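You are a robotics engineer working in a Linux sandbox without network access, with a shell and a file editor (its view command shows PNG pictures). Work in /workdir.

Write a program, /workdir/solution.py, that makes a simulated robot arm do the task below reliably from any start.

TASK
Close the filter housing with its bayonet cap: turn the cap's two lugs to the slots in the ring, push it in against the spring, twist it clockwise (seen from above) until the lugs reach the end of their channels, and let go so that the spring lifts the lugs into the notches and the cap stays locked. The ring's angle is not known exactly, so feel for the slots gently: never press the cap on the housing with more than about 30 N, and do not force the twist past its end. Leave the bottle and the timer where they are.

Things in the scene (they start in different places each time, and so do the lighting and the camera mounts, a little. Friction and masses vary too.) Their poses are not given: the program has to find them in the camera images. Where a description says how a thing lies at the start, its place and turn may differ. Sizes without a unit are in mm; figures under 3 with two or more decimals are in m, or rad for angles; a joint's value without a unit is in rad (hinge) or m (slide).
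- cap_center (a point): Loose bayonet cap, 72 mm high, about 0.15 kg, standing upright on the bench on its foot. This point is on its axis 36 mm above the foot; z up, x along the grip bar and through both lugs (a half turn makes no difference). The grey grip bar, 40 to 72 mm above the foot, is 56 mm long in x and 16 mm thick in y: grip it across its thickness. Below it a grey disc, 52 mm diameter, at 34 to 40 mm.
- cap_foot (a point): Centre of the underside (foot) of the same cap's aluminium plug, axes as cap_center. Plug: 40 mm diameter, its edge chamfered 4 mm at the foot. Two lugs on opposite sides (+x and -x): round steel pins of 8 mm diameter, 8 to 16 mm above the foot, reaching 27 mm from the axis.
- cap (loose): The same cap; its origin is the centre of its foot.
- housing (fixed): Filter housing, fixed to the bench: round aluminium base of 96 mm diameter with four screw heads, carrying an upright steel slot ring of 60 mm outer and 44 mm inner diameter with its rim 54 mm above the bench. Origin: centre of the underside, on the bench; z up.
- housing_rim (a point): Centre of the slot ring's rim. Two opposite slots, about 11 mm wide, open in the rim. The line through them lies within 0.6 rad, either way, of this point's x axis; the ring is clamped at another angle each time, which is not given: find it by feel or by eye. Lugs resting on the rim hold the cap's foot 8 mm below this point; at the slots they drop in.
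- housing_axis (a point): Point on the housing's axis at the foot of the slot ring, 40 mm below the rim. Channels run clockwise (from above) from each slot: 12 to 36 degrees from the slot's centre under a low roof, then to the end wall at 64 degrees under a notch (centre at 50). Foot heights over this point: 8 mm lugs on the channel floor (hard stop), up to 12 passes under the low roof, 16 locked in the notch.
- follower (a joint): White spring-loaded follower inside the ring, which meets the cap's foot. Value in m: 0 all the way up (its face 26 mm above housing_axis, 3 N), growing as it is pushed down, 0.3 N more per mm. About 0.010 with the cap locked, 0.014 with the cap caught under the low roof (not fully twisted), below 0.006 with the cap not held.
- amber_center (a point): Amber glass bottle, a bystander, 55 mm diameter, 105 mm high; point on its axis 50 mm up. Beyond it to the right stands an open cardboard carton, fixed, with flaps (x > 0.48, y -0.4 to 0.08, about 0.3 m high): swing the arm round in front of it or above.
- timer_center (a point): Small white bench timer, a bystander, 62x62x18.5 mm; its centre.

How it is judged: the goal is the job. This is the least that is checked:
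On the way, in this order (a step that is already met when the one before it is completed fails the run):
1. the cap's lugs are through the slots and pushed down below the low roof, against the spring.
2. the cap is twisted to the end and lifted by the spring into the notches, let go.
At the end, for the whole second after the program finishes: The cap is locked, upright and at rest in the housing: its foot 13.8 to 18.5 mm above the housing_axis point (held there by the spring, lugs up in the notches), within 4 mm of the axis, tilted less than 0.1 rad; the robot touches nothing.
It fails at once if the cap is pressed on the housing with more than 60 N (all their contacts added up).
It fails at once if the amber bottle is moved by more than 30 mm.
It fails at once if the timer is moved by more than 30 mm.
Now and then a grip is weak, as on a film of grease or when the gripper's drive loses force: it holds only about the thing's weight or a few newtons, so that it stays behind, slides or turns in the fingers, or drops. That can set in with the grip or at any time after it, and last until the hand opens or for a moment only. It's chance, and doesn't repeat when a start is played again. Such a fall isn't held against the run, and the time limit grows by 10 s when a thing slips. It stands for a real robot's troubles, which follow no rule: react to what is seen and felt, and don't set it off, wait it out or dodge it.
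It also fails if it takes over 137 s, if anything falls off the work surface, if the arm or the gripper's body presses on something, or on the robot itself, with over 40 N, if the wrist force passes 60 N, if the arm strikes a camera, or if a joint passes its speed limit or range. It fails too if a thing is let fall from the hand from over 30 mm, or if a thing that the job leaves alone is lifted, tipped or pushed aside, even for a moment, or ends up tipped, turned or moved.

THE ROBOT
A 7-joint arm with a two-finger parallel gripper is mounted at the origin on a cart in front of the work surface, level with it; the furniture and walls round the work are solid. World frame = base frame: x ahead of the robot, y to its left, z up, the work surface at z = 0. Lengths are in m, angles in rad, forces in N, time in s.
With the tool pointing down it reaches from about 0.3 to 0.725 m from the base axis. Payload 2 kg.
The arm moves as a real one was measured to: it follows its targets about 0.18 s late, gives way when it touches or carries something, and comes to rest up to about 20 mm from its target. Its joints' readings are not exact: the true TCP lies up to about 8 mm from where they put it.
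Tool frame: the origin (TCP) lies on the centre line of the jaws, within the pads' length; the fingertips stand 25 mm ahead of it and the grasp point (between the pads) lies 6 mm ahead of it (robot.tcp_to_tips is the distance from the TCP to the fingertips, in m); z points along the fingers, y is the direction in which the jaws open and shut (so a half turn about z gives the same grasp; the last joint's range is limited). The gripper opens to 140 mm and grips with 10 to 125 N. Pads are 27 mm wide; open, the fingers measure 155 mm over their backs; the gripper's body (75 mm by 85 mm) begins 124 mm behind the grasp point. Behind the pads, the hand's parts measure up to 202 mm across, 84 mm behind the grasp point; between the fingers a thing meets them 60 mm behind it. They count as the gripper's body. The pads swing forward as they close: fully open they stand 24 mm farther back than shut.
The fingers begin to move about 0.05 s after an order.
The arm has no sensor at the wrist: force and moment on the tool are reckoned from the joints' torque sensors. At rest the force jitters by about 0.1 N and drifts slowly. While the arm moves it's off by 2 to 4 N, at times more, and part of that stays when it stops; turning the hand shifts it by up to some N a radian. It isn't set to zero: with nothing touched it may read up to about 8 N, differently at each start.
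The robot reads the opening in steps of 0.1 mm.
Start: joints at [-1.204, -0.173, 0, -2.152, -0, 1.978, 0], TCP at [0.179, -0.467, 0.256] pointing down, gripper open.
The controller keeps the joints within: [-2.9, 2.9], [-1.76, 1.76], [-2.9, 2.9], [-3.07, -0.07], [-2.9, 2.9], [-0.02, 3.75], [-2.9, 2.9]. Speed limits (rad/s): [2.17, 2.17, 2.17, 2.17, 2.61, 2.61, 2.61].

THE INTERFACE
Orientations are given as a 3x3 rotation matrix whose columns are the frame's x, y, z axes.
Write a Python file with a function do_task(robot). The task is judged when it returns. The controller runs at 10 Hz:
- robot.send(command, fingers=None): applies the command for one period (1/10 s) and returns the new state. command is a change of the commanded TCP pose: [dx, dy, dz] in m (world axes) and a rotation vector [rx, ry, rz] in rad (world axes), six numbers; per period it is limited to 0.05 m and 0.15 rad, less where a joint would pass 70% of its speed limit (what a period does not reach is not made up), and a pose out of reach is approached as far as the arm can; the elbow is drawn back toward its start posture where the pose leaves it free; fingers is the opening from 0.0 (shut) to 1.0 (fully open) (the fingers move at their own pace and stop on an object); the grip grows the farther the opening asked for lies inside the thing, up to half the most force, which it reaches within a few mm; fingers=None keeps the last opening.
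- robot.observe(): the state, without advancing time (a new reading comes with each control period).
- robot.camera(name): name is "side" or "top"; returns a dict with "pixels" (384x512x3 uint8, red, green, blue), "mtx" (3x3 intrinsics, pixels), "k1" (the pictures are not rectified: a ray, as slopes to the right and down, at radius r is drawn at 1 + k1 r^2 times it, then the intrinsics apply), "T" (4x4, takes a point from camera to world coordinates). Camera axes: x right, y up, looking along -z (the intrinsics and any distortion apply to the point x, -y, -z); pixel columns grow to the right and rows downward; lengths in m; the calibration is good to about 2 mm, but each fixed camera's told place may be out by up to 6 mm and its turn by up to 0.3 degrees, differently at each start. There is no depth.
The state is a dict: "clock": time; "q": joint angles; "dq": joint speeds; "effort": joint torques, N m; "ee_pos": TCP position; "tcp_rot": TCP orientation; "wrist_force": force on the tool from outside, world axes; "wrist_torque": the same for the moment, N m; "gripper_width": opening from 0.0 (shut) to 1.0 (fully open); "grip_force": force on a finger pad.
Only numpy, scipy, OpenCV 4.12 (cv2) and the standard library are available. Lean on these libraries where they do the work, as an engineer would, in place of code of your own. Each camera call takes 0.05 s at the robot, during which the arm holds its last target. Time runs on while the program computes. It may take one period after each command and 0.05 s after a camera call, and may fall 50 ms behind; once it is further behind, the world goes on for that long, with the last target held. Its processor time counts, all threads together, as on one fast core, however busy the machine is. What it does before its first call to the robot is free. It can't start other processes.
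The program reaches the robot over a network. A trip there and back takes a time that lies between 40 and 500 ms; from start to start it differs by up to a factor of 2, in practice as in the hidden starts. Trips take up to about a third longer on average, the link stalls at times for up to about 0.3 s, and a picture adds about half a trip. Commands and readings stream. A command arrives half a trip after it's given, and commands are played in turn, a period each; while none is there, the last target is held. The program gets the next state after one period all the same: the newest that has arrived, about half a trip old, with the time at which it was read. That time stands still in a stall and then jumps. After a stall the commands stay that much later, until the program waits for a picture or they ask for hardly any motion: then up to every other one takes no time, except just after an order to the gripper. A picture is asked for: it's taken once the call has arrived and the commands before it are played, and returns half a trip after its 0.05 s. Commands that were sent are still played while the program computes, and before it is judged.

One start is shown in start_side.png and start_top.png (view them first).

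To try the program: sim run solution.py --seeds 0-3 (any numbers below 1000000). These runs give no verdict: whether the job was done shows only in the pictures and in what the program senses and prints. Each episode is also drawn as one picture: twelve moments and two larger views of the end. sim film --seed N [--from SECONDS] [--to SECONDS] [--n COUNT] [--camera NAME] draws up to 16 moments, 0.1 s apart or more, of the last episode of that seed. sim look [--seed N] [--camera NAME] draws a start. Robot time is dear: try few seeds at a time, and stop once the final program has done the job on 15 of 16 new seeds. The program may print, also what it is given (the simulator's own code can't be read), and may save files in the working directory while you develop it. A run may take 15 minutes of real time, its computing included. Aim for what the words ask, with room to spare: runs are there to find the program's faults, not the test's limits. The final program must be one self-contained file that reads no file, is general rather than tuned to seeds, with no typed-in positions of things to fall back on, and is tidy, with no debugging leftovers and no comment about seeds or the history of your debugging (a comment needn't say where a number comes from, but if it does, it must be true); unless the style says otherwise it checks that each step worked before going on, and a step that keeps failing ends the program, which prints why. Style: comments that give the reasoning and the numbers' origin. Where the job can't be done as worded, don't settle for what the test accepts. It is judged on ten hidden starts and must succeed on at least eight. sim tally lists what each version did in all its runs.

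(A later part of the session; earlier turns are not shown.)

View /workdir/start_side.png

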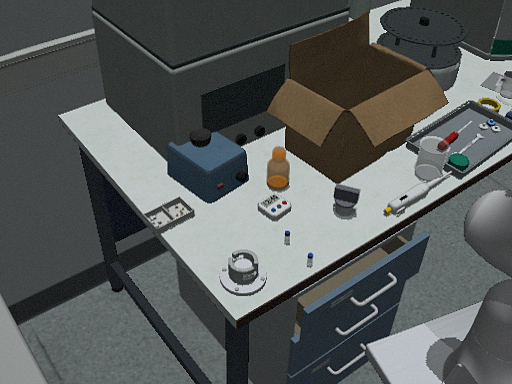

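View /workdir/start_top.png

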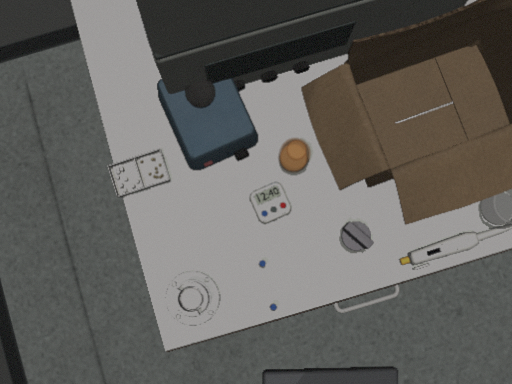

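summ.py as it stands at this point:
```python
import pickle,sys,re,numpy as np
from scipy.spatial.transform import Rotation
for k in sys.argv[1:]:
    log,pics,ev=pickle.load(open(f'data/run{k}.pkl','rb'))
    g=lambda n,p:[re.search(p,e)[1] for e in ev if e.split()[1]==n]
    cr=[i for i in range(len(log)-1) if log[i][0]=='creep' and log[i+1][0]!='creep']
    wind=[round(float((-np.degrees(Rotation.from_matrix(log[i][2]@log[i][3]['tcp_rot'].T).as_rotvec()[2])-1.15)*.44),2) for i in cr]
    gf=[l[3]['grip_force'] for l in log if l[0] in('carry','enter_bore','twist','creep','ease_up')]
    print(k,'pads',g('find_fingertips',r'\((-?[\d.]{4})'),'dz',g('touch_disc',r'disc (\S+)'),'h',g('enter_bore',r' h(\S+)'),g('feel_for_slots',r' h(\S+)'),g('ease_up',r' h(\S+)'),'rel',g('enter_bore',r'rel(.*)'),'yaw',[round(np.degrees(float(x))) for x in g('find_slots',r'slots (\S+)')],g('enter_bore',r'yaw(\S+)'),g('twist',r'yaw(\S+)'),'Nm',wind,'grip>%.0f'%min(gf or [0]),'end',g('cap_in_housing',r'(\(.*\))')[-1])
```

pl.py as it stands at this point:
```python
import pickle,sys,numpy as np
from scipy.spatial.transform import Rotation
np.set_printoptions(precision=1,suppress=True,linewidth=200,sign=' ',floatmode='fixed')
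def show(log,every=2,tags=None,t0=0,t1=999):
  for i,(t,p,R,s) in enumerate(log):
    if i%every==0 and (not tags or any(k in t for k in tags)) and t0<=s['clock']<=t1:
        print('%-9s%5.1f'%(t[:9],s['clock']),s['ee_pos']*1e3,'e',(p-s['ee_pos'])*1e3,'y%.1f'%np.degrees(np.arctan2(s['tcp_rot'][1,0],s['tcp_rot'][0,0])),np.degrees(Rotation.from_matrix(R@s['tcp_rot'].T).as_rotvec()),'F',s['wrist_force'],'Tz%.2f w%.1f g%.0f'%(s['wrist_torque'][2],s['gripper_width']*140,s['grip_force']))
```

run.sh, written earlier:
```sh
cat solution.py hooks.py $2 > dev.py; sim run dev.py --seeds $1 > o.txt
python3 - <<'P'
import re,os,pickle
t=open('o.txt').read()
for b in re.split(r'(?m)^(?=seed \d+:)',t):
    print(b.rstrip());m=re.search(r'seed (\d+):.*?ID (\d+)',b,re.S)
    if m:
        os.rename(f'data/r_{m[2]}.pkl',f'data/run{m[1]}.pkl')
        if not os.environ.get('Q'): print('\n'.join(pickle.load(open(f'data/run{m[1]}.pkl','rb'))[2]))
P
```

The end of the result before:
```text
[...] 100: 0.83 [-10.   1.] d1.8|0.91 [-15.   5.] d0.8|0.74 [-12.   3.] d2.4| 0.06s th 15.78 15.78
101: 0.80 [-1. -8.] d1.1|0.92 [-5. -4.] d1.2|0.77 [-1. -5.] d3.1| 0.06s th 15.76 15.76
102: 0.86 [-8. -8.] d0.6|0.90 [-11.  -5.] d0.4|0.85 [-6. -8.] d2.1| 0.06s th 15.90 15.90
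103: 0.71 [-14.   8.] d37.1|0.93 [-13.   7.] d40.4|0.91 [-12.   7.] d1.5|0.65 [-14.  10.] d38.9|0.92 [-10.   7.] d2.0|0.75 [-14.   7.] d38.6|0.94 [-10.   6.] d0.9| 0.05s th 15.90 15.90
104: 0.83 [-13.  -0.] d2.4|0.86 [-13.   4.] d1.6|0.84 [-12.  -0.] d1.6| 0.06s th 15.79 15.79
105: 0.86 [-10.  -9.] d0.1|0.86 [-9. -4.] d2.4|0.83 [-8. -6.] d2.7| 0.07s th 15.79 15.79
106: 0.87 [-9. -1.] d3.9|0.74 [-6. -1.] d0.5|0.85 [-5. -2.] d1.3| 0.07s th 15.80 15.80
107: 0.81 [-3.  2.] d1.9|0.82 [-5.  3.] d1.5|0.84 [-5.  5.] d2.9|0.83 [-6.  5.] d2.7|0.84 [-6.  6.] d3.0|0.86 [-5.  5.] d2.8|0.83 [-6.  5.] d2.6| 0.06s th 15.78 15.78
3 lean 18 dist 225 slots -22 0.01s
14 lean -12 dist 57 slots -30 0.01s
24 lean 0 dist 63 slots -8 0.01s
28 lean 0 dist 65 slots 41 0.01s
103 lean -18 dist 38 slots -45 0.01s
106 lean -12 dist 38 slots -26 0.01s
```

```bash
cd /workdir; for s in 103 106-107 3; do Q=1 bash run.sh $s | grep -v -e ID -e printed -e '^$' -e ' run$'; done; python3 summ.py 103 106 107 3; python3 - <<'E'
import pickle
for k in (103,106,107,3): print('\n'.join(e[:140] for e in pickle.load(open(f'data/run{k}.pkl','rb'))[2] if e.split()[1] in('pick','sight_held_cap','twist')))
E
cp $(ls -t pics/film_*_103.png|head -1) a.png
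```

View /workdir/a.png

```text
seed 103: ran (135.97 s, 2.79 s of it while the program computed)
  peaks (forces smoothed over 0.04 s; joint_speed as a share of its limit): {'wrist_N': 28.52, 'joint_speed': 0.64}
    Trying again: the spring lifted the cap 5 mm instead of 8.
    Trying again: the spring lifted the cap 3 mm instead of 8.
    Giving up: the spring lifted the cap 0 mm instead of 8.
seed 103 drawn, picture: /workdir/pics/film_59_103.png
seed 106: ran (56.36 s, 2.33 s of it while the program computed)
  peaks (forces smoothed over 0.04 s; joint_speed as a share of its limit): {'wrist_N': 18.13, 'joint_speed': 0.32}
    The cap is locked.
seed 107: ran (61.03 s, 2.34 s of it while the program computed)
  peaks (forces smoothed over 0.04 s; joint_speed as a share of its limit): {'wrist_N': 17.03, 'joint_speed': 0.34}
    The cap is locked.
seed 106 drawn, picture: /workdir/pics/film_61_106.png
seed 107 drawn, picture: /workdir/pics/film_61_107.png
seed 3: ran (79.88 s, 2.52 s of it while the program computed)
  peaks (forces smoothed over 0.04 s; joint_speed as a share of its limit): {'wrist_N': 17.53, 'joint_speed': 0.4}
    Trying again: the lugs do not pass under the low roof.
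    The cap is locked.
seed 3 drawn, picture: /workdir/pics/film_62_3.png
103 pads ['0.90', '0.72', '0.70', '0.83'] dz ['0.0020'] h ['22.0'] [] [] rel ['[ 2.4 -1.7]'] yaw [-45] ['-45.8'] ['-95.9', '-98.8', '-99.0'] Nm [0.19, 0.37, 0.45, 0.35] grip>62 end (0.7770, [518.4  65.5  31. ], 1.4661)
106 pads ['0.92', '0.79'] dz ['0.0033'] h ['21.5'] [] ['29.4'] rel ['[ 2.8 -0. ]'] yaw [-26] ['-26.6'] ['-78.8'] Nm [-0.07, 0.37] grip>64 end (0.7717, [524.1  76.4  31. ], 1.8326)
107 pads ['0.82', '0.82'] dz ['0.0040'] h ['21.1'] [] ['29.4'] rel ['[ 3.5 -1.9]'] yaw [-54] ['-55.2'] ['-109.4'] Nm [0.14, 0.36] grip>64 end (0.8403, [484.   42.5  28.5], 1.1170)
3 pads ['0.84', '0.73', '0.75'] dz ['0.0020'] h ['21.7'] [] ['29.0'] rel ['[0.5 0.6]'] yaw [-22] ['-22.9'] ['-75.3'] Nm [0.33, -0.02, 0.27] grip>63 end (0.6458, [482.6 273.7  29.5], 1.9373)
 19.5 pick True h0.4 yaw61.6 F0.0 shift[-10.4   6.3  -2. ] tool[-17.1  -0.   67.9] rel[-53.  142.1]
 26.1 sight_held_cap  h78.6 yaw-45.3 F0.0 shift[-9.5  4.2 -2. ] tool[-14.3  -0.   68.8] rel[0.8 0.6]
 46.9 twist  h24.5 yaw-95.9 F7.1 shift[-9.5  4.2 -2. ] tool[-14.3  -0.   68.8] rel[ 1.1 -1.1]
 75.9 pick False h20.9 yaw-96.1 F0.0 shift[-10.2   5.8  -2. ] tool[-5.4  0.  71.6] rel[ 1.  -2.3]
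 85.8 twist  h20.4 yaw-98.8 F2.1 shift[-10.2   5.8  -2. ] tool[-5.4  0.  71.6] rel[ 0.3 -2.4]
118.3 pick False h17.1 yaw-96.6 F0.0 shift[-11.9   6.3  -2. ] tool[ 0.6  0.  75. ] rel[-0.8 -0.6]
128.3 twist  h16.5 yaw-99.0 F6.9 shift[-11.9   6.3  -2. ] tool[ 0.6  0.  75. ] rel[-1.1 -0.6]
 19.5 pick True h0.9 yaw43.2 F0.0 shift[-4.8 -1.8 -3.3] tool[-13.2  -0.   68.6] rel[  3.2 216.7]
 25.7 sight_held_cap  h80.9 yaw-27.2 F0.0 shift[-2.7 -2.  -3.3] tool[-11.2   1.   69. ] rel[-0.6  4.3]
 48.6 twist  h23.3 yaw-78.8 F6.2 shift[-2.7 -2.  -3.3] tool[-11.2   1.   69. ] rel[ 1.6 -0.7]
 19.7 pick True h1.0 yaw-7.7 F0.0 shift[ 1.3  0.7 -4. ] tool[-7.5  0.  67.7] rel[ 44.5 324.9]
 26.9 sight_held_cap  h79.7 yaw-54.2 F0.0 shift[ 0.4 -0.5 -4. ] tool[-5.5 -1.  67.6] rel[3. 5.]
 53.1 twist  h21.4 yaw-109.4 F9.6 shift[ 0.4 -0.5 -4. ] tool[-5.5 -1.  67.6] rel[ 6.7 -0.2]
 19.2 pick True h0.6 yaw63.1 F0.0 shift[-0.3 -5.5 -2. ] tool[13.4 -0.  68.5] rel[   7.  -285.7]
 27.5 sight_held_cap  h78.5 yaw-22.0 F0.0 shift[-0.2 -4.8 -2. ] tool[11.4 -0.  69.1] rel[ 3.1 -9.6]
 54.7 pick False h39.3 yaw-21.9 F0.0 shift[-0.6 -4.7 -2. ] tool[-0.1 -0.  68.2] rel[1.8 0.3]
 72.2 twist  h21.5 yaw-75.3 F9.9 shift[-0.6 -4.7 -2. ] tool[-0.1 -0.  68.2] rel[1.  0.7]
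```

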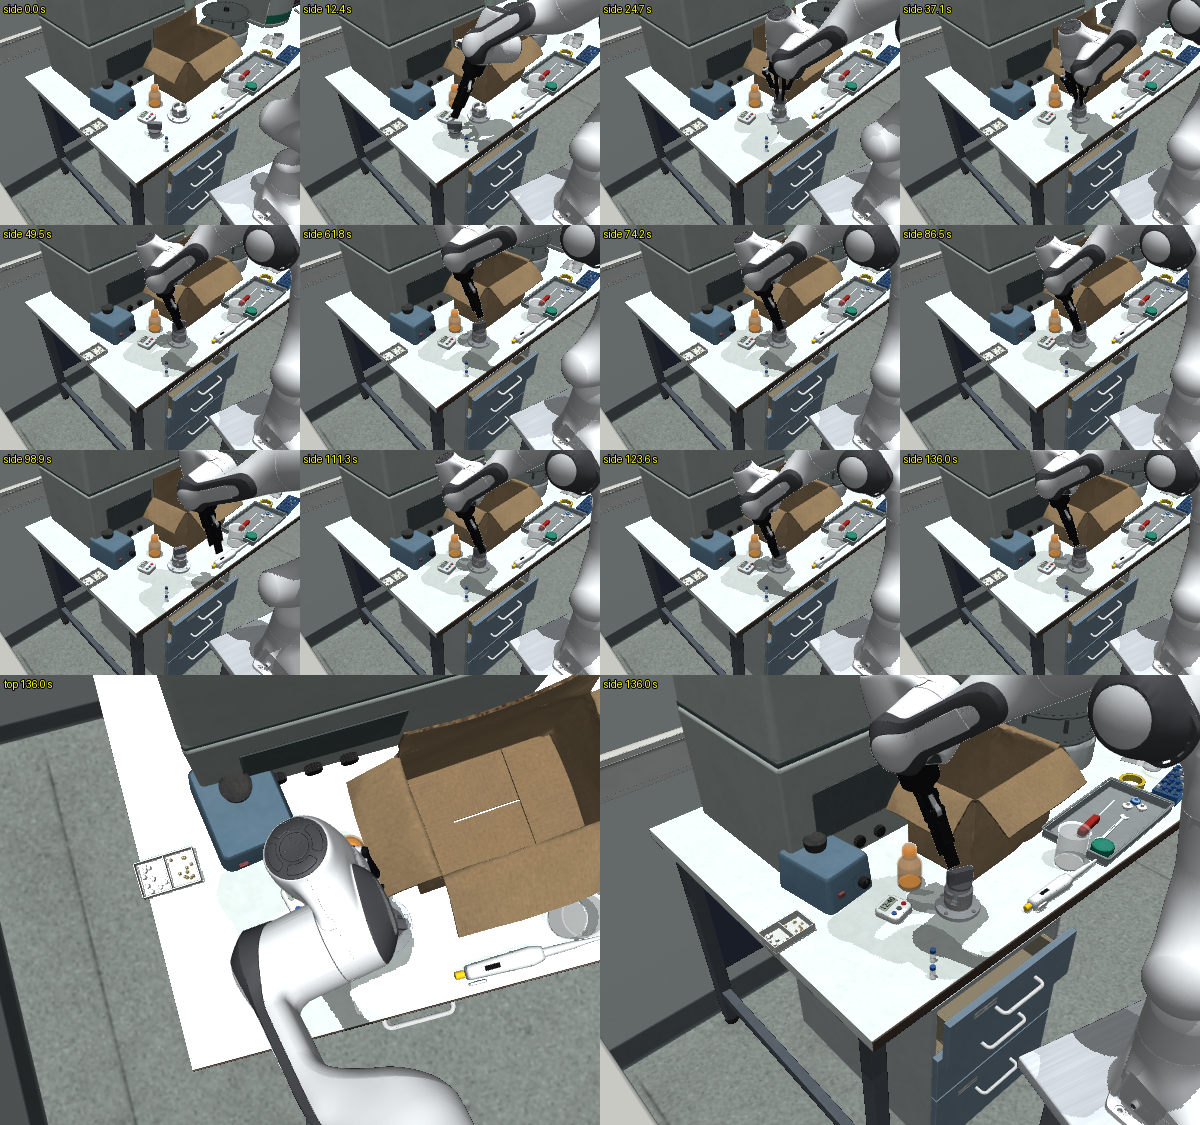

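```bash
cd /workdir; python3 -c "
from pl import *
log,_,ev=pickle.load(open('data/run103.pkl','rb'));print('\n'.join(e[:150] for e in ev[10:]));show(log,4,t0=33,t1=79)
np.set_printoptions(precision=2)
i=np.argmax([abs(l[3]['dq']).max() for l in log]);print(log[i][3]['clock'],log[i][3]['dq'],log[i][3]['q']);print(np.array([l[3]['q'] for l in log]).max(0))
np.set_printoptions(precision=1)
show(pickle.load(open('data/run3.pkl','rb'))[0],2,t0=34,t1=42)"
```

```text
 26.1 find_fingertips (0.7292, [520.5  66.4 124.7])
 26.1 sight_hand (, [530.   62.3 126.7]) h78.6 yaw-45.3 F0.0 shift[-9.5  4.2 -2. ] tool[-17.1  -0.   67.9] rel[-1.3  2.7]
 26.1 sight_held_cap  h78.6 yaw-45.3 F0.0 shift[-9.5  4.2 -2. ] tool[-14.3  -0.   68.8] rel[0.8 0.6]
 34.6 enter_bore  h22.0 yaw-45.8 F15.9 shift[-9.5  4.2 -2. ] tool[-14.3  -0.   68.8] rel[ 2.4 -1.7]
 39.1 creep False h24.6 yaw-52.8 F6.6 shift[-9.5  4.2 -2. ] tool[-14.3  -0.   68.8] rel[ 2.8 -1. ]
 46.7 creep True h24.4 yaw-95.9 F7.1 shift[-9.5  4.2 -2. ] tool[-14.3  -0.   68.8] rel[ 1.1 -1.1]
 46.9 twist  h24.5 yaw-95.9 F7.1 shift[-9.5  4.2 -2. ] tool[-14.3  -0.   68.8] rel[ 1.1 -1.1]
 52.7 let_go  h177.1 yaw-94.4 F0.0 shift[-9.5  4.2 -2. ] tool[ 0.   0.  23.7] rel[11.6  0.7]
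 53.3 cap_in_housing (0.5743, [520.4  67.5  30. ], 1.5533) h177.1 yaw-94.4 F0.0 shift[-9.5  4.2 -2. ] tool[ 0.   0.  23.7] rel[11.6  0.7]
 57.5 cap_in_housing (0.7249, [519.4  67.5  30. ], 1.4835) h222.0 yaw-30.6 F0.0 shift[-9.5  4.2 -2. ] tool[ 0.   0.  23.7] rel[-246.4 -359.3]
 57.5 choose_lean -0.3142 h222.0 yaw-30.6 F0.0 shift[-9.5  4.2 -2. ] tool[ 0.   0.  23.7] rel[-246.4 -359.3]
 61.6 find_fingertips (0.7072, [518.6  77.3 149. ])
 61.6 sight_hand (, [528.8  71.5 151. ]) h149.0 yaw-96.0 F0.0 shift[-10.2   5.8  -2. ] tool[ 0.   0.  23.7] rel[-0.8 10.8]
 75.9 pick False h20.9 yaw-96.1 F0.0 shift[-10.2   5.8  -2. ] tool[-5.4  0.  71.6] rel[ 1.  -2.3]
 78.5 creep False h20.1 yaw-96.2 F11.4 shift[-10.2   5.8  -2. ] tool[-5.4  0.  71.6] rel[ 0.9 -2.3]
 85.7 creep True h20.4 yaw-98.8 F2.2 shift[-10.2   5.8  -2. ] tool[-5.4  0.  71.6] rel[ 0.3 -2.4]
 85.8 twist  h20.4 yaw-98.8 F2.1 shift[-10.2   5.8  -2. ] tool[-5.4  0.  71.6] rel[ 0.3 -2.4]
 91.6 let_go  h164.3 yaw-97.6 F0.0 shift[-10.2   5.8  -2. ] tool[ 0.   0.  23.7] rel[7.2 3.9]
 92.1 cap_in_housing (0.5343, [518.4  65.5  32.5], 1.4486) h164.3 yaw-97.6 F0.0 shift[-10.2   5.8  -2. ] tool[ 0.   0.  23.7] rel[7.2 3.9]
 96.4 cap_in_housing (0.7770, [518.4  65.5  31. ], 1.4661) h210.3 yaw-30.4 F0.0 shift[-10.2   5.8  -2. ] tool[ 0.   0.  23.7] rel[-250.1 -359.2]
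 96.4 choose_lean -0.3142 h210.3 yaw-30.4 F0.0 shift[-10.2   5.8  -2. ] tool[ 0.   0.  23.7] rel[-250.1 -359.2]
100.5 find_fingertips (0.8343, [512.8  77.5 137.8])
100.5 sight_hand (, [524.7  71.1 139.8]) h137.8 yaw-96.0 F0.0 shift[-11.9   6.3  -2. ] tool[ 0.   0.  23.7] rel[-6.6 11. ]
118.3 pick False h17.1 yaw-96.6 F0.0 shift[-11.9   6.3  -2. ] tool[ 0.6  0.  75. ] rel[-0.8 -0.6]
120.9 creep False h16.3 yaw-96.8 F16.9 shift[-11.9   6.3  -2. ] tool[ 0.6  0.  75. ] rel[-0.9 -0.5]
128.1 creep True h16.5 yaw-99.0 F6.9 shift[-11.9   6.3  -2. ] tool[ 0.6  0.  75. ] rel[-1.1 -0.6]
128.3 twist  h16.5 yaw-99.0 F6.9 shift[-11.9   6.3  -2. ] tool[ 0.6  0.  75. ] rel[-1.1 -0.6]
134.0 let_go  h127.7 yaw-98.0 F0.0 shift[-11.9   6.3  -2. ] tool[ 0.   0.  23.7] rel[ 8.2 19.1]
enter_bor 33.4 [ 526.6   66.5   98.4] e [  5.2   6.9 -14.7] y-45.5 [ 0.5 -0.7 -0.4] F [-1.0  1.0  9.4] Tz-0.17 w13.6 g63
enter_bor 33.8 [ 526.4   66.5   94.9] e [  4.7   6.7 -16.3] y-45.5 [ 0.5 -0.6 -0.4] F [-1.9  0.6 11.9] Tz-0.22 w13.6 g63
enter_bor 34.2 [ 526.5   66.8   94.1] e [  3.7   6.3 -17.5] y-45.5 [ 0.6 -0.5 -0.4] F [-4.4 -0.1 14.9] Tz-0.41 w13.6 g64
enter_bor 34.6 [ 526.4   67.1   93.8] e [  2.8   6.0 -17.5] y-45.5 [ 0.7 -0.3 -0.5] F [-5.4  0.3 17.8] Tz-0.52 w13.6 g64
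twist     35.0 [ 526.3   67.2   93.7] e [ 2.6  0.3 -5.3] y-45.6 [ 0.8 -0.3  0.0] F [-5.5  0.3 18.6] Tz-0.51 w13.6 g64
creep     35.4 [ 526.4   67.0   94.0] e [ 2.8  0.7 -4.2] y-45.6 [ 0.8 -0.2 -2.6] F [-5.8  2.0 14.5] Tz-0.37 w13.6 g64
creep     35.8 [ 526.3   67.1   93.9] e [ 3.9  0.7 -4.1] y-46.9 [ 0.6  0.0 -1.4] F [-5.2  1.7 13.5] Tz-0.38 w13.6 g64
creep     36.2 [ 526.3   67.2   93.9] e [ 4.5  0.8 -4.1] y-47.0 [ 0.5  0.0 -2.8] F [-5.2  1.7 13.6] Tz-0.37 w13.6 g64
creep     36.6 [ 526.1   67.2   94.1] e [ 5.0  0.8 -4.3] y-48.4 [ 0.3  0.3 -1.5] F [-3.6  1.9  9.5] Tz-0.28 w13.6 g63
creep     37.0 [ 526.1   67.2   94.1] e [ 5.9  1.0 -4.3] y-48.5 [ 0.3  0.3 -2.9] F [-3.8  2.2  9.5] Tz-0.34 w13.6 g63
creep     37.4 [ 526.1   67.4   95.6] e [ 6.2  0.9 -5.8] y-49.9 [ 0.3  0.5 -1.6] F [-3.2  2.7  8.7] Tz-0.30 w13.6 g63
creep     37.8 [ 526.1   67.4   95.6] e [ 6.5  1.0 -5.8] y-50.0 [ 0.3  0.5 -3.0] F [-3.3  2.6  8.8] Tz-0.30 w13.6 g63
creep     38.2 [ 526.3   67.6   96.1] e [ 6.4  0.8 -6.3] y-51.3 [ 0.3  0.5 -1.7] F [-2.7  2.2  9.7] Tz-0.17 w13.6 g63
creep     38.6 [ 526.3   67.6   96.1] e [ 6.3  0.9 -6.3] y-51.5 [ 0.3  0.5 -3.0] F [-3.0  2.5  9.8] Tz-0.21 w13.6 g63
creep     39.0 [ 526.4   67.9   96.3] e [ 6.1  0.6 -6.5] y-52.9 [ 0.3  0.5 -1.7] F [-3.8  2.8  9.2] Tz-0.42 w13.6 g63
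twist     39.4 [ 526.4   67.8   96.3] e [ 6.4  0.8 -6.5] y-53.0 [ 0.3  0.5 -2.8] F [-3.7  2.5  9.0] Tz-0.36 w13.6 g63
twist     39.8 [ 526.5   67.9   96.4] e [ 7.0  1.1 -6.6] y-53.8 [ 0.3  0.5 -7.1] F [-2.8  2.1  9.1] Tz-0.21 w13.6 g63
twist     40.2 [ 526.9   68.1   96.7] e [ 7.5  1.4 -6.9] y-58.2 [  0.3   0.5 -10.2] F [-1.5  2.8  8.5] Tz-0.08 w13.6 g63
twist     40.6 [ 527.7   68.3   96.9] e [ 8.1  1.5 -7.1] y-64.6 [  0.3   0.4 -12.3] F [-3.5  0.7  6.3] Tz-0.32 w13.6 g63
twist     41.0 [ 528.6   68.3   96.9] e [ 8.4  1.7 -7.1] y-73.0 [  0.3   0.3 -12.2] F [-2.5  0.4  7.3] Tz-0.17 w13.6 g63
twist     41.4 [ 529.7   68.3   96.6] e [ 8.1  1.7 -6.8] y-81.9 [ 0.3  0.2 -9.7] F [-3.3  0.0  6.5] Tz-0.24 w13.6 g63
twist     41.8 [ 530.6   68.1   96.4] e [ 7.8  1.9 -6.6] y-88.6 [ 0.3  0.1 -6.2] F [-2.0  0.8  7.3] Tz-0.15 w13.6 g63
twist     42.2 [ 531.2   68.3   96.1] e [ 7.0  1.7 -6.3] y-92.8 [ 0.3  0.0 -2.2] F [-4.2  0.1  7.9] Tz-0.27 w13.6 g63
twist     42.6 [ 531.2   68.4   96.1] e [ 6.9  1.5 -6.3] y-93.3 [ 0.4 -0.0 -1.6] F [-4.0  0.2  8.2] Tz-0.20 w13.6 g63
twist     43.0 [ 531.2   68.4   96.1] e [ 6.9  1.5 -6.3] y-93.3 [ 0.4 -0.0 -1.6] F [-3.8  0.3  8.4] Tz-0.18 w13.6 g63
creep     43.4 [ 531.2   68.4   96.1] e [ 7.0  1.5 -6.3] y-93.3 [ 0.4 -0.0 -2.6] F [-3.9  0.2  8.3] Tz-0.18 w13.6 g63
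creep     43.8 [ 531.2   68.7   96.1] e [ 7.1  1.3 -6.3] y-94.1 [ 0.4 -0.0 -1.8] F [-3.8  0.4  8.8] Tz-0.11 w13.6 g63
creep     44.1 [ 531.2   68.7   96.2] e [ 7.1  1.2 -6.4] y-94.2 [ 0.4 -0.0 -2.8] F [-3.5  0.4  8.3] Tz-0.10 w13.6 g63
creep     44.6 [ 531.1   69.1   96.2] e [ 7.2  0.9 -6.4] y-95.0 [ 0.5 -0.1 -2.0] F [-3.5  0.2  9.4] Tz0.03 w13.6 g63
creep     45.0 [ 531.1   69.1   96.2] e [ 7.0  0.8 -6.4] y-95.0 [ 0.5 -0.1 -1.9] F [-3.5  0.4  9.6] Tz0.01 w13.6 g63
creep     45.4 [ 531.1   69.1   96.2] e [ 7.1  0.8 -6.4] y-95.0 [ 0.5 -0.1 -2.9] F [-3.5  0.5  9.4] Tz0.02 w13.6 g63
creep     45.8 [ 530.9   69.5   96.2] e [ 7.2  0.4 -6.4] y-95.9 [ 0.5 -0.1 -2.0] F [-3.4  1.8  9.7] Tz-0.14 w13.6 g63
creep     46.2 [ 530.9   69.5   96.2] e [ 7.2  0.4 -6.4] y-95.9 [ 0.5 -0.1 -2.0] F [-3.4  1.8  9.7] Tz-0.16 w13.6 g63
creep     46.6 [ 530.9   69.5   96.2] e [ 7.2  0.4 -6.4] y-95.9 [ 0.5 -0.1 -2.0] F [-3.4  2.0  9.9] Tz-0.15 w13.6 g63
go_to_hei 47.0 [ 530.9   69.5   96.2] e [ 6.5  0.5 -6.2] y-95.9 [ 0.5 -0.1  3.2] F [-3.3  2.0  9.6] Tz-0.14 w13.6 g63
go_to_hei 47.4 [ 531.0   69.4   96.3] e [ 6.4  0.5 -1.5] y-94.6 [ 0.5 -0.4  1.9] F [-0.6 -0.1  8.5] Tz-0.06 w13.6 g63
go_to_hei 47.7 [ 531.1   69.4   96.3] e [ 6.6  0.6  6.5] y-94.2 [ 0.5 -0.6  1.6] F [-0.6 -0.3  8.6] Tz-0.01 w13.6 g63
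go_to_hei 48.2 [ 531.4   69.4   97.3] e [  6.4   0.6  13.1] y-93.9 [ 0.5 -0.6  1.3] F [-2.8 -0.8  7.2] Tz-0.20 w13.6 g63
go_to_hei 48.6 [ 531.4   69.4   98.9] e [  6.9   0.6  14.8] y-93.7 [ 0.5 -0.6  1.1] F [-2.2 -0.8  2.9] Tz0.00 w13.6 g63
ease_up   49.0 [ 531.2   69.7  100.6] e [  8.0   0.4  13.1] y-93.5 [ 0.5 -0.6  0.9] F [-3.8 -1.1  2.1] Tz-0.07 w13.6 g63
ease_up   49.4 [ 531.0   69.8  101.5] e [  8.4   0.4  12.2] y-93.5 [ 0.5 -0.6  0.9] F [-3.8 -1.0  1.5] Tz-0.09 w13.6 g63
ease_up   49.8 [ 531.1   69.8  101.6] e [  8.4   0.4  12.1] y-93.5 [ 0.5 -0.6  0.9] F [-3.8 -1.0  1.3] Tz-0.10 w13.6 g63
let_go    50.2 [ 531.1   69.8  101.5] e [  8.6   0.4  12.2] y-93.5 [ 0.5 -0.6 -0.0] F [-3.8 -1.0  1.5] Tz-0.08 w13.6 g63
let_go    50.6 [ 531.4   76.2  102.5] e [ 8.3 -6.1 11.2] y-93.1 [ 0.2 -0.5 -0.4] F [-1.7  2.2  0.5] Tz0.11 w42.0 g0
go_to_hei 51.0 [ 531.4   76.2  102.5] e [ 8.2 -6.1 12.6] y-93.1 [ 0.2 -0.5 -0.4] F [-1.7  2.2  0.6] Tz0.15 w42.0 g0
go_to_hei 51.4 [ 531.5   76.3  102.5] e [ 8.2 -6.1 39.4] y-93.1 [ 0.2 -0.5 -0.4] F [-2.2  2.0  0.3] Tz0.10 w42.0 g0
go_to_hei 51.8 [ 536.9   74.6  118.8] e [ 2.8 -4.5 63.5] y-94.0 [ 0.4 -0.1  0.3] F [ 0.4  2.3 -6.1] Tz0.18 w42.0 g4
go_to_hei 52.2 [ 534.7   74.8  151.3] e [ 4.9 -4.6 57.7] y-94.2 [ 0.4 -0.5  0.7] F [-1.2  1.2  0.4] Tz-0.26 w42.0 g1
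let_go    52.6 [ 539.7   70.9  196.4] e [-0.1 -0.7 14.1] y-94.6 [ 0.6  0.5  0.7] F [-0.2 -1.6  3.1] Tz0.20 w42.0 g0
go        53.6 [ 540.8   70.4  202.5] e [-35.6 -14.7  12.3] y-94.6 [ 0.6  0.6  0.7] F [ 1.4 -1.8  1.3] Tz0.44 w42.0 g0
go        54.0 [ 523.0   62.6  205.1] e [-108.4  -44.9   21.1] y-94.7 [ 0.7 -0.0  1.0] F [ 1.7  0.5  1.0] Tz0.10 w42.0 g0
go        54.4 [ 440.4   29.7  220.8] e [-61.3 -29.1   9.9] y-94.9 [ 0.3 -0.8  3.2] F [ 0.4 -1.2  3.9] Tz0.26 w42.0 g0
go        54.8 [ 383.1    7.1  228.0] e [-23.2 -61.8   6.7] y-93.7 [ 3.0 -0.4 13.4] F [ 0.3 -1.5  3.6] Tz0.34 w42.0 g0
go        55.2 [367.2 -44.1 230.7] e [ -39.3 -106.6   10.6] y-83.2 [ 7.1 -0.1 23.0] F [ 2.9  1.1  2.9] Tz0.28 w42.0 g0
go        55.5 [ 336.3 -135.0  240.0] e [ -38.8 -111.6    7.9] y-66.4 [  6.4   2.2  25.7] F [ 0.1  0.4  2.8] Tz-0.01 w42.0 g0
go        56.0 [ 301.6 -229.3  242.5] e [-21.1 -72.0   9.0] y-44.3 [  1.6   4.2  14.8] F [ 1.0  1.8  3.3] Tz0.15 w42.0 g0
find_cap_ 56.4 [ 283.6 -289.1  247.6] e [ -3.8 -15.0   4.0] y-32.0 [ 0.7  2.3  3.1] F [ 2.1  2.8  2.8] Tz0.32 w42.0 g0
go        57.8 [ 276.0 -299.5  247.3] e [  9.5  16.3   3.0] y-29.5 [-0.5 -1.1 -6.0] F [ 1.1  1.9  2.3] Tz0.17 w42.0 g0
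go        58.1 [ 281.7 -289.5  252.6] e [25.0 81.6 -7.2] y-33.5 [ -3.3  -3.6 -17.9] F [-0.7  0.6  3.3] Tz-0.05 w42.0 g0
go        58.5 [ 309.3 -221.8  243.7] e [ 26.0 111.8  -4.9] y-47.6 [ -6.2  -4.9 -24.0] F [-1.3  0.7  3.3] Tz-0.26 w42.0 g0
go        58.9 [ 334.8 -120.7  239.8] e [26.7 95.2 -6.8] y-67.1 [ -6.1  -2.7 -22.0] F [ 0.8 -0.1  4.1] Tz0.15 w42.0 g0
go        59.4 [354.5 -39.3 231.5] e [18.5 49.8 -1.1] y-86.3 [ -0.9   0.6 -10.8] F [ 0.4 -0.8  2.7] Tz0.31 w42.0 g0
go        59.8 [ 369.1    5.9  226.3] e [ 51.8  24.8 -10.9] y-95.3 [ 0.1  0.7 -1.8] F [ 0.2 -0.7  3.6] Tz0.18 w42.0 g0
go        60.1 [ 397.7   19.7  221.2] e [105.5  45.9 -31.7] y-96.3 [ 0.7  0.4 -0.8] F [-0.6 -1.3  2.7] Tz0.15 w42.0 g0
go        60.5 [ 478.9   54.7  195.7] e [ 53.5  23.2 -15.3] y-96.0 [ 0.7  0.3 -1.0] F [-1.0 -0.2  3.5] Tz-0.04 w42.0 g0
pick      61.0 [ 526.8   78.9  172.3] e [ 5.6 -1.0  8.1] y-95.9 [-0.9 -0.3 -0.9] F [ 0.8  0.0  1.9] Tz0.10 w42.0 g0
pick      62.0 [ 529.9   78.1  173.6] e [10.3 -3.6  6.9] y-96.0 [-0.4 -0.2 -0.9] F [ 1.1  0.8  3.5] Tz-0.03 w42.0 g0
pick      62.4 [ 534.5   71.3  175.9] e [ 5.6  3.2  5.3] y-96.9 [-0.2  0.2 -0.1] F [ 0.7  0.9  2.2] Tz0.08 w42.0 g0
pick      62.7 [ 534.5   70.4  175.8] e [ 5.6  4.1  5.4] y-96.9 [ 0.2 -0.1  0.0] F [ 0.6 -0.1  2.6] Tz-0.07 w42.0 g0
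pick      63.2 [ 534.5   69.6  175.5] e [ 5.6  4.9  5.7] y-96.9 [ 0.5 -0.1  0.0] F [-0.6 -0.2  2.9] Tz-0.15 w42.0 g1
pick      63.5 [ 534.6   69.1  175.5] e [ 1.5  5.8  4.7] y-97.0 [ 0.7 -0.2  0.1] F [-0.8 -0.7  2.7] Tz-0.11 w42.0 g1
pick      63.9 [ 534.5   68.8  175.5] e [ 1.6  6.0  4.7] y-97.2 [ 0.8 -0.2  0.3] F [ 0.5 -2.6  1.7] Tz0.28 w42.0 g1
pick      64.3 [ 534.3   68.0  175.2] e [ 1.8  6.8  4.9] y-97.3 [ 0.9 -0.2  0.4] F [-0.5 -1.1  1.7] Tz0.11 w42.0 g1
pick      64.8 [ 534.3   67.3  175.2] e [ 1.8  7.5  5.0] y-97.4 [ 1.0 -0.2  0.5] F [-0.3 -1.5  2.3] Tz0.06 w42.0 g1
pick      65.2 [ 534.2   66.6  175.1] e [-1.8 10.1  4.3] y-97.5 [ 1.1 -0.2  0.6] F [-0.3 -0.1  2.9] Tz-0.15 w42.0 g1
pick      65.5 [ 533.9   66.6  174.8] e [-1.4 10.2  4.5] y-97.5 [ 1.2 -0.2  0.6] F [-0.3  0.7  3.1] Tz-0.18 w42.0 g0
pick      66.0 [ 533.8   66.2  174.9] e [-1.4 10.6  4.5] y-97.5 [ 1.3 -0.2  0.6] F [ 1.6  0.1  3.1] Tz0.06 w42.0 g0
go_to_hei 66.4 [ 533.8   66.0  174.9] e [-4.3 12.2 -8.2] y-97.5 [ 1.4 -0.2  0.6] F [ 1.7 -1.1  4.0] Tz0.23 w42.0 g0
go_to_hei 66.8 [ 532.7   67.3  173.3] e [ -3.2  10.9 -32.7] y-97.3 [ 1.4 -0.3  0.4] F [ 0.7  0.3  2.6] Tz-0.09 w42.0 g0
go_to_hei 67.2 [ 529.7   68.1  152.4] e [ -0.2  10.1 -33.3] y-96.7 [ 0.9 -0.5 -0.1] F [ 1.7 -2.0  3.1] Tz0.36 w42.0 g0
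pick      67.6 [ 527.3   68.8  125.9] e [  4.5   9.1 -10.4] y-96.0 [ 0.5 -1.1 -0.6] F [-0.1 -0.2  4.6] Tz-0.11 w42.0 g1
pick      68.0 [ 526.9   69.1  114.5] e [ 4.9  8.8  1.0] y-96.1 [ 0.3 -1.0 -0.5] F [ 0.2 -0.7  3.5] Tz0.01 w42.0 g0
pick      68.3 [ 527.4   69.1  114.3] e [ 4.3  8.8  1.2] y-96.2 [ 0.4 -1.0 -0.5] F [-1.4  0.8  3.2] Tz-0.25 w42.0 g0
pick      68.7 [ 527.6   70.9  114.4] e [ 7.4  5.3  1.1] y-96.0 [ 0.4 -0.9 -0.6] F [-2.0 -0.5  2.5] Tz-0.07 w42.0 g0
pick      69.2 [ 527.9   69.9  114.5] e [ 7.1  6.3  1.0] y-96.1 [ 0.5 -0.9 -0.6] F [ 0.7 -0.3  3.2] Tz0.10 w42.0 g0
pick      69.6 [ 528.6   68.5  114.7] e [ 6.4  7.7  0.9] y-96.3 [ 0.5 -0.8 -0.4] F [-2.4  2.4  4.1] Tz-0.07 w42.0 g1
pick      70.0 [ 529.2   68.7  114.7] e [ 5.8  7.5  0.8] y-96.3 [ 0.5 -0.7 -0.4] F [-2.9  1.5  3.9] Tz0.03 w42.0 g1
pick      70.4 [ 529.7   68.8  114.8] e [ 7.2  7.0  0.8] y-96.3 [ 0.5 -0.7 -0.5] F [-3.2  0.8  2.9] Tz0.01 w42.0 g1
pick      70.8 [ 530.1   69.0  114.8] e [ 6.7  6.8  0.7] y-96.3 [ 0.5 -0.6 -0.5] F [-1.1  0.6  3.2] Tz0.31 w42.0 g1
pick      71.1 [ 530.7   69.2  114.7] e [ 6.2  6.6  0.9] y-96.3 [ 0.6 -0.6 -0.5] F [-0.5  2.0  3.8] Tz0.30 w42.0 g1
pick      71.5 [ 531.1   69.4  114.7] e [ 6.4  0.9 -8.2] y-96.3 [ 0.6 -0.6 -0.5] F [-1.2  2.6  4.0] Tz0.17 w42.0 g1
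pick      71.9 [ 531.3   70.3  113.8] e [ 6.2  0.1 -7.3] y-96.2 [ 0.6 -0.6 -0.6] F [-1.5  0.6  7.2] Tz0.03 w42.0 g0
pick      72.4 [ 531.3   70.3  113.8] e [ 6.2  0.1 -7.3] y-96.1 [ 0.6 -0.6 -0.6] F [-1.6  0.3  7.2] Tz0.06 w42.0 g0
pick      72.8 [ 531.3   70.2  113.8] e [  6.2   0.1 -19.5] y-96.1 [ 0.6 -0.6 -0.6] F [-1.7  0.6  7.2] Tz0.05 w42.0 g0
pick      73.2 [ 531.3   73.8  109.8] e [  6.2  -3.4 -15.4] y-95.8 [ 0.6 -0.6 -0.9] F [-4.1  1.9 11.4] Tz-0.08 w42.0 g0
pick      73.5 [ 531.3   74.4  109.2] e [  6.2  -4.0 -14.8] y-95.8 [ 0.6 -0.6 -1.0] F [-3.8  1.9 12.0] Tz-0.13 w42.0 g0
pick      74.0 [ 531.3   74.3  109.2] e [  6.2  -4.0 -22.4] y-95.8 [ 0.6 -0.6 -1.0] F [-4.0  2.0 12.2] Tz-0.14 w42.0 g0
pick      74.3 [ 531.8   76.4  107.1] e [  5.7  -6.0 -20.3] y-95.8 [ 0.5 -0.5 -1.0] F [-5.6  1.4 14.1] Tz-0.08 w42.0 g0
pick      74.7 [ 533.9   76.9   92.7] e [ 3.6 -6.6 -6.0] y-95.5 [ 0.3 -0.6 -1.2] F [-1.4  2.9  9.4] Tz0.05 w42.0 g3
pick      75.2 [ 533.3   75.5   92.5] e [ 4.2 -5.2 -5.8] y-95.8 [ 0.2 -0.7 -0.9] F [-2.9  2.5 12.3] Tz-0.26 w13.6 g64
pick      75.6 [ 533.3   75.5   92.5] e [ 4.2 -5.2 -5.8] y-95.8 [ 0.2 -0.7 -0.9] F [-2.8  2.3 12.2] Tz-0.23 w13.6 g64
fit_cap   76.0 [ 533.3   75.5   92.5] e [ 3.9  0.3 -7.8] y-95.8 [ 0.2 -0.7 -0.9] F [-2.8  2.5 12.2] Tz-0.24 w13.6 g64
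fit_cap   76.4 [ 533.3   75.7   92.5] e [  3.9   0.1 -15.8] y-95.8 [ 0.2 -0.7 -0.9] F [-2.0  0.4 11.9] Tz-0.08 w13.6 g64
fit_cap   76.8 [ 533.2   75.7   92.5] e [  3.8   0.1 -23.7] y-95.8 [ 0.3 -0.7 -0.9] F [-1.3  0.0 13.3] Tz0.09 w13.6 g64
fit_cap   77.2 [ 533.2   75.7   92.1] e [  3.3   0.0 -29.1] y-95.9 [ 0.3 -0.7 -0.9] F [-2.4  0.4 17.9] Tz-0.10 w13.6 g64
fit_cap   77.6 [ 533.2   75.7   91.9] e [  2.1  -0.1 -29.2] y-95.9 [ 0.3 -0.6 -0.8] F [-3.8  0.3 21.0] Tz-0.25 w13.6 g65
fit_cap   78.0 [ 533.1   75.8   91.8] e [  1.2  -0.3 -29.2] y-96.0 [ 0.3 -0.6 -0.8] F [-3.7 -0.0 22.6] Tz-0.23 w13.6 g65
twist     78.3 [ 533.1   75.7   91.8] e [  1.1  -5.7 -17.1] y-96.0 [ 0.3 -0.6  0.0] F [-3.6  0.7 23.1] Tz-0.26 w13.6 g65
twist     78.8 [ 533.2   75.7   92.0] e [  0.0  -5.6 -15.9] y-96.0 [ 0.4 -0.6  3.5] F [-4.3  1.5 19.1] Tz-0.31 w13.6 g64
55.55 [-0.28 -0.36 -0.68 -0.03 -0.15 -0.00 -1.67] [ 0.14 -0.74 -0.35 -2.65 -0.43  1.97  1.20]
[ 0.36  0.27  0.55 -1.97  0.57  2.74  2.21]
enter_bor 34.0 [ 493.3  275.9  105.2] e [ -0.0  10.8 -11.7] y-22.7 [ 1.1 -0.3 -0.8] F [-0.2 -0.2  3.7] Tz0.30 w13.5 g64
enter_bor 34.2 [ 493.3  275.6  103.5] e [  5.3   1.5 -13.3] y-22.8 [ 1.1 -0.2 -0.7] F [ 0.3  1.0  5.0] Tz0.21 w13.5 g64
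enter_bor 34.4 [ 493.2  275.9  101.9] e [ -0.3  10.6 -13.3] y-22.8 [ 1.1 -0.3 -0.7] F [ 0.6  0.2  5.6] Tz0.34 w13.5 g64
enter_bor 34.6 [ 493.2  275.7   98.7] e [  5.1   1.2 -13.7] y-22.9 [ 1.1 -0.2 -0.5] F [ 0.9  0.9  4.4] Tz0.13 w13.5 g64
enter_bor 34.8 [ 493.1  276.0   97.0] e [ -0.4  10.4 -16.0] y-23.0 [ 1.1 -0.2 -0.5] F [ 1.8  0.2  5.5] Tz0.20 w13.5 g64
enter_bor 35.0 [ 493.1  275.9   95.3] e [  5.0   1.0 -16.8] y-23.0 [ 1.0 -0.1 -0.4] F [ 0.4 -0.1  5.5] Tz0.10 w13.5 g64
enter_bor 35.2 [ 493.1  276.3   93.1] e [ -0.6  10.1 -16.1] y-23.1 [ 1.0 -0.2 -0.4] F [ 0.6 -1.4 11.1] Tz0.26 w13.5 g64
enter_bor 35.4 [ 493.2  276.0   93.1] e [  4.3   0.5 -17.8] y-23.1 [ 1.0 -0.2 -0.3] F [-0.7 -0.3 10.8] Tz0.16 w13.5 g64
enter_bor 35.6 [ 493.1  276.3   93.0] e [ -1.5   9.5 -17.7] y-23.1 [ 1.0 -0.2 -0.3] F [ 0.3 -1.9 10.7] Tz0.27 w13.5 g64
enter_bor 35.8 [ 493.2  276.1   92.9] e [  3.5  -0.1 -17.8] y-23.2 [ 0.9 -0.2 -0.3] F [ 0.2 -0.8 13.6] Tz0.18 w13.5 g64
twist     36.0 [ 493.1  276.3   93.0] e [  0.5   4.3 -16.3] y-23.2 [ 0.9 -0.2 -0.0] F [ 0.5 -2.4 12.7] Tz0.31 w13.5 g64
twist     36.2 [ 493.2  276.1   92.9] e [ 0.2  4.4 -9.0] y-23.2 [ 0.9 -0.2  0.0] F [-0.5  0.0 13.8] Tz0.16 w13.5 g64
twist     36.4 [ 493.2  276.2   92.9] e [ 0.0  4.3 -4.3] y-23.2 [ 0.9 -0.2  0.1] F [-0.9 -0.8 13.6] Tz0.22 w13.5 g64
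creep     36.6 [ 493.3  276.2   93.1] e [-0.3  3.8 -4.5] y-23.2 [ 0.9 -0.2 -2.6] F [-0.5 -0.9  9.8] Tz0.22 w13.5 g64
creep     36.8 [ 493.4  276.2   93.3] e [-0.0  3.9 -4.6] y-23.2 [ 0.9 -0.2 -2.6] F [-0.8 -0.9  7.8] Tz0.21 w13.5 g64
creep     37.0 [ 493.5  276.5   93.4] e [ 0.4  4.0 -4.8] y-23.9 [ 0.8 -0.4 -2.0] F [ 0.2 -0.6  7.0] Tz0.20 w13.5 g64
creep     37.2 [ 493.5  276.5   93.5] e [ 0.7  4.2 -4.8] y-24.0 [ 0.8 -0.4 -1.8] F [ 0.6 -0.4  6.9] Tz0.23 w13.5 g64
creep     37.4 [ 493.5  276.5   93.5] e [ 0.8  4.0 -4.8] y-24.1 [ 0.8 -0.4 -3.3] F [ 0.6 -0.4  7.2] Tz0.22 w13.5 g64
creep     37.6 [ 493.5  276.5   93.5] e [ 0.9  4.0 -4.8] y-24.1 [ 0.8 -0.4 -3.2] F [ 0.9 -0.6  7.0] Tz0.27 w13.5 g64
creep     37.8 [ 493.5  276.8   93.5] e [ 1.0  3.8 -4.8] y-25.2 [ 0.8 -0.6 -2.2] F [-0.9 -1.2  7.3] Tz0.24 w13.5 g64
creep     38.0 [ 493.4  276.8   93.5] e [ 1.0  3.8 -4.8] y-25.5 [ 0.8 -0.6 -1.9] F [-1.3 -1.2  7.2] Tz0.26 w13.5 g64
creep     38.2 [ 493.4  276.8   93.5] e [ 0.9  3.6 -4.8] y-25.5 [ 0.8 -0.7 -3.4] F [-1.3 -1.3  7.1] Tz0.27 w13.5 g64
creep     38.4 [ 493.4  276.8   93.5] e [ 0.9  3.6 -4.8] y-25.5 [ 0.8 -0.7 -3.4] F [-1.4 -1.3  7.1] Tz0.25 w13.5 g64
creep     38.6 [ 493.3  276.9   93.5] e [ 1.0  3.5 -4.8] y-26.1 [ 0.8 -0.7 -2.8] F [-1.0 -1.4  7.6] Tz0.32 w13.5 g64
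creep     38.8 [ 493.2  276.8   93.4] e [ 1.1  3.6 -4.8] y-26.8 [ 0.8 -0.7 -2.1] F [-0.5 -0.8  7.3] Tz0.28 w13.5 g64
creep     39.0 [ 493.1  276.8   93.5] e [ 1.1  3.6 -4.8] y-26.9 [ 0.8 -0.7 -1.9] F [-0.7 -0.7  7.4] Tz0.30 w13.5 g64
creep     39.2 [ 493.1  276.8   93.4] e [ 1.2  3.6 -4.8] y-27.0 [ 0.8 -0.7 -1.9] F [-0.5 -0.7  7.5] Tz0.29 w13.5 g64
creep     39.4 [ 493.1  276.8   93.5] e [ 1.1  3.6 -4.8] y-27.0 [ 0.8 -0.7 -1.9] F [-0.6 -0.5  7.6] Tz0.30 w13.5 g64
creep     39.6 [ 493.1  276.7   93.5] e [ 1.1  3.6 -4.8] y-27.0 [ 0.8 -0.7 -1.9] F [-0.6 -0.6  7.7] Tz0.28 w13.5 g64
creep     39.8 [ 493.1  276.8   93.4] e [ 1.1  3.6 -4.8] y-27.0 [ 0.8 -0.7 -1.9] F [-0.6 -0.4  7.8] Tz0.28 w13.5 g64
let_go    40.0 [ 493.1  276.8   93.5] e [ 1.2  3.8 -4.8] y-27.0 [ 0.8 -0.7  0.0] F [-0.7 -0.5  7.6] Tz0.28 w13.5 g64
let_go    40.2 [ 493.3  276.9   93.4] e [ 1.1  3.7 -4.7] y-27.0 [ 0.8 -0.6  0.0] F [-0.1 -0.3  7.2] Tz0.24 w23.4 g3
let_go    40.4 [ 493.5  277.3   93.4] e [ 0.9  3.3 -4.7] y-27.0 [ 0.7 -0.6  0.0] F [-0.1 -0.1  6.4] Tz0.09 w42.0 g3
let_go    40.6 [ 493.4  277.6   93.4] e [ 1.2  3.1 -4.7] y-26.9 [ 0.7 -0.6 -0.0] F [-0.4 -1.1  6.6] Tz0.15 w42.0 g2
let_go    40.8 [ 493.4  277.6   93.4] e [ 1.2  3.2 -4.7] y-26.9 [ 0.7 -0.6 -0.0] F [-0.5 -0.8  6.6] Tz0.12 w42.0 g2
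go_to_hei 41.0 [ 493.4  277.6   93.4] e [ 2.1  3.7 -0.1] y-26.9 [ 0.7 -0.6 -0.0] F [-0.5 -0.7  6.7] Tz0.12 w42.0 g2
go_to_hei 41.2 [ 493.4  277.6   93.4] e [  2.6   4.0  12.3] y-26.9 [ 0.7 -0.6 -0.0] F [-0.5 -0.7  6.5] Tz0.12 w42.0 g2
go_to_hei 41.4 [ 493.5  277.6   93.6] e [  2.7   4.1  29.8] y-26.9 [ 0.7 -0.5 -0.0] F [-0.3 -1.0  5.9] Tz0.16 w42.0 g2
go_to_hei 41.6 [ 494.6  278.0   96.6] e [  1.7   3.7  47.5] y-26.9 [ 0.6 -0.3 -0.0] F [-0.5 -1.2  2.8] Tz0.31 w42.0 g1
go_to_hei 41.8 [ 495.1  278.5  107.2] e [  1.3   3.2  58.2] y-26.6 [ 0.4  0.1 -0.2] F [-0.5 -0.3  1.9] Tz0.09 w42.0 g0
```

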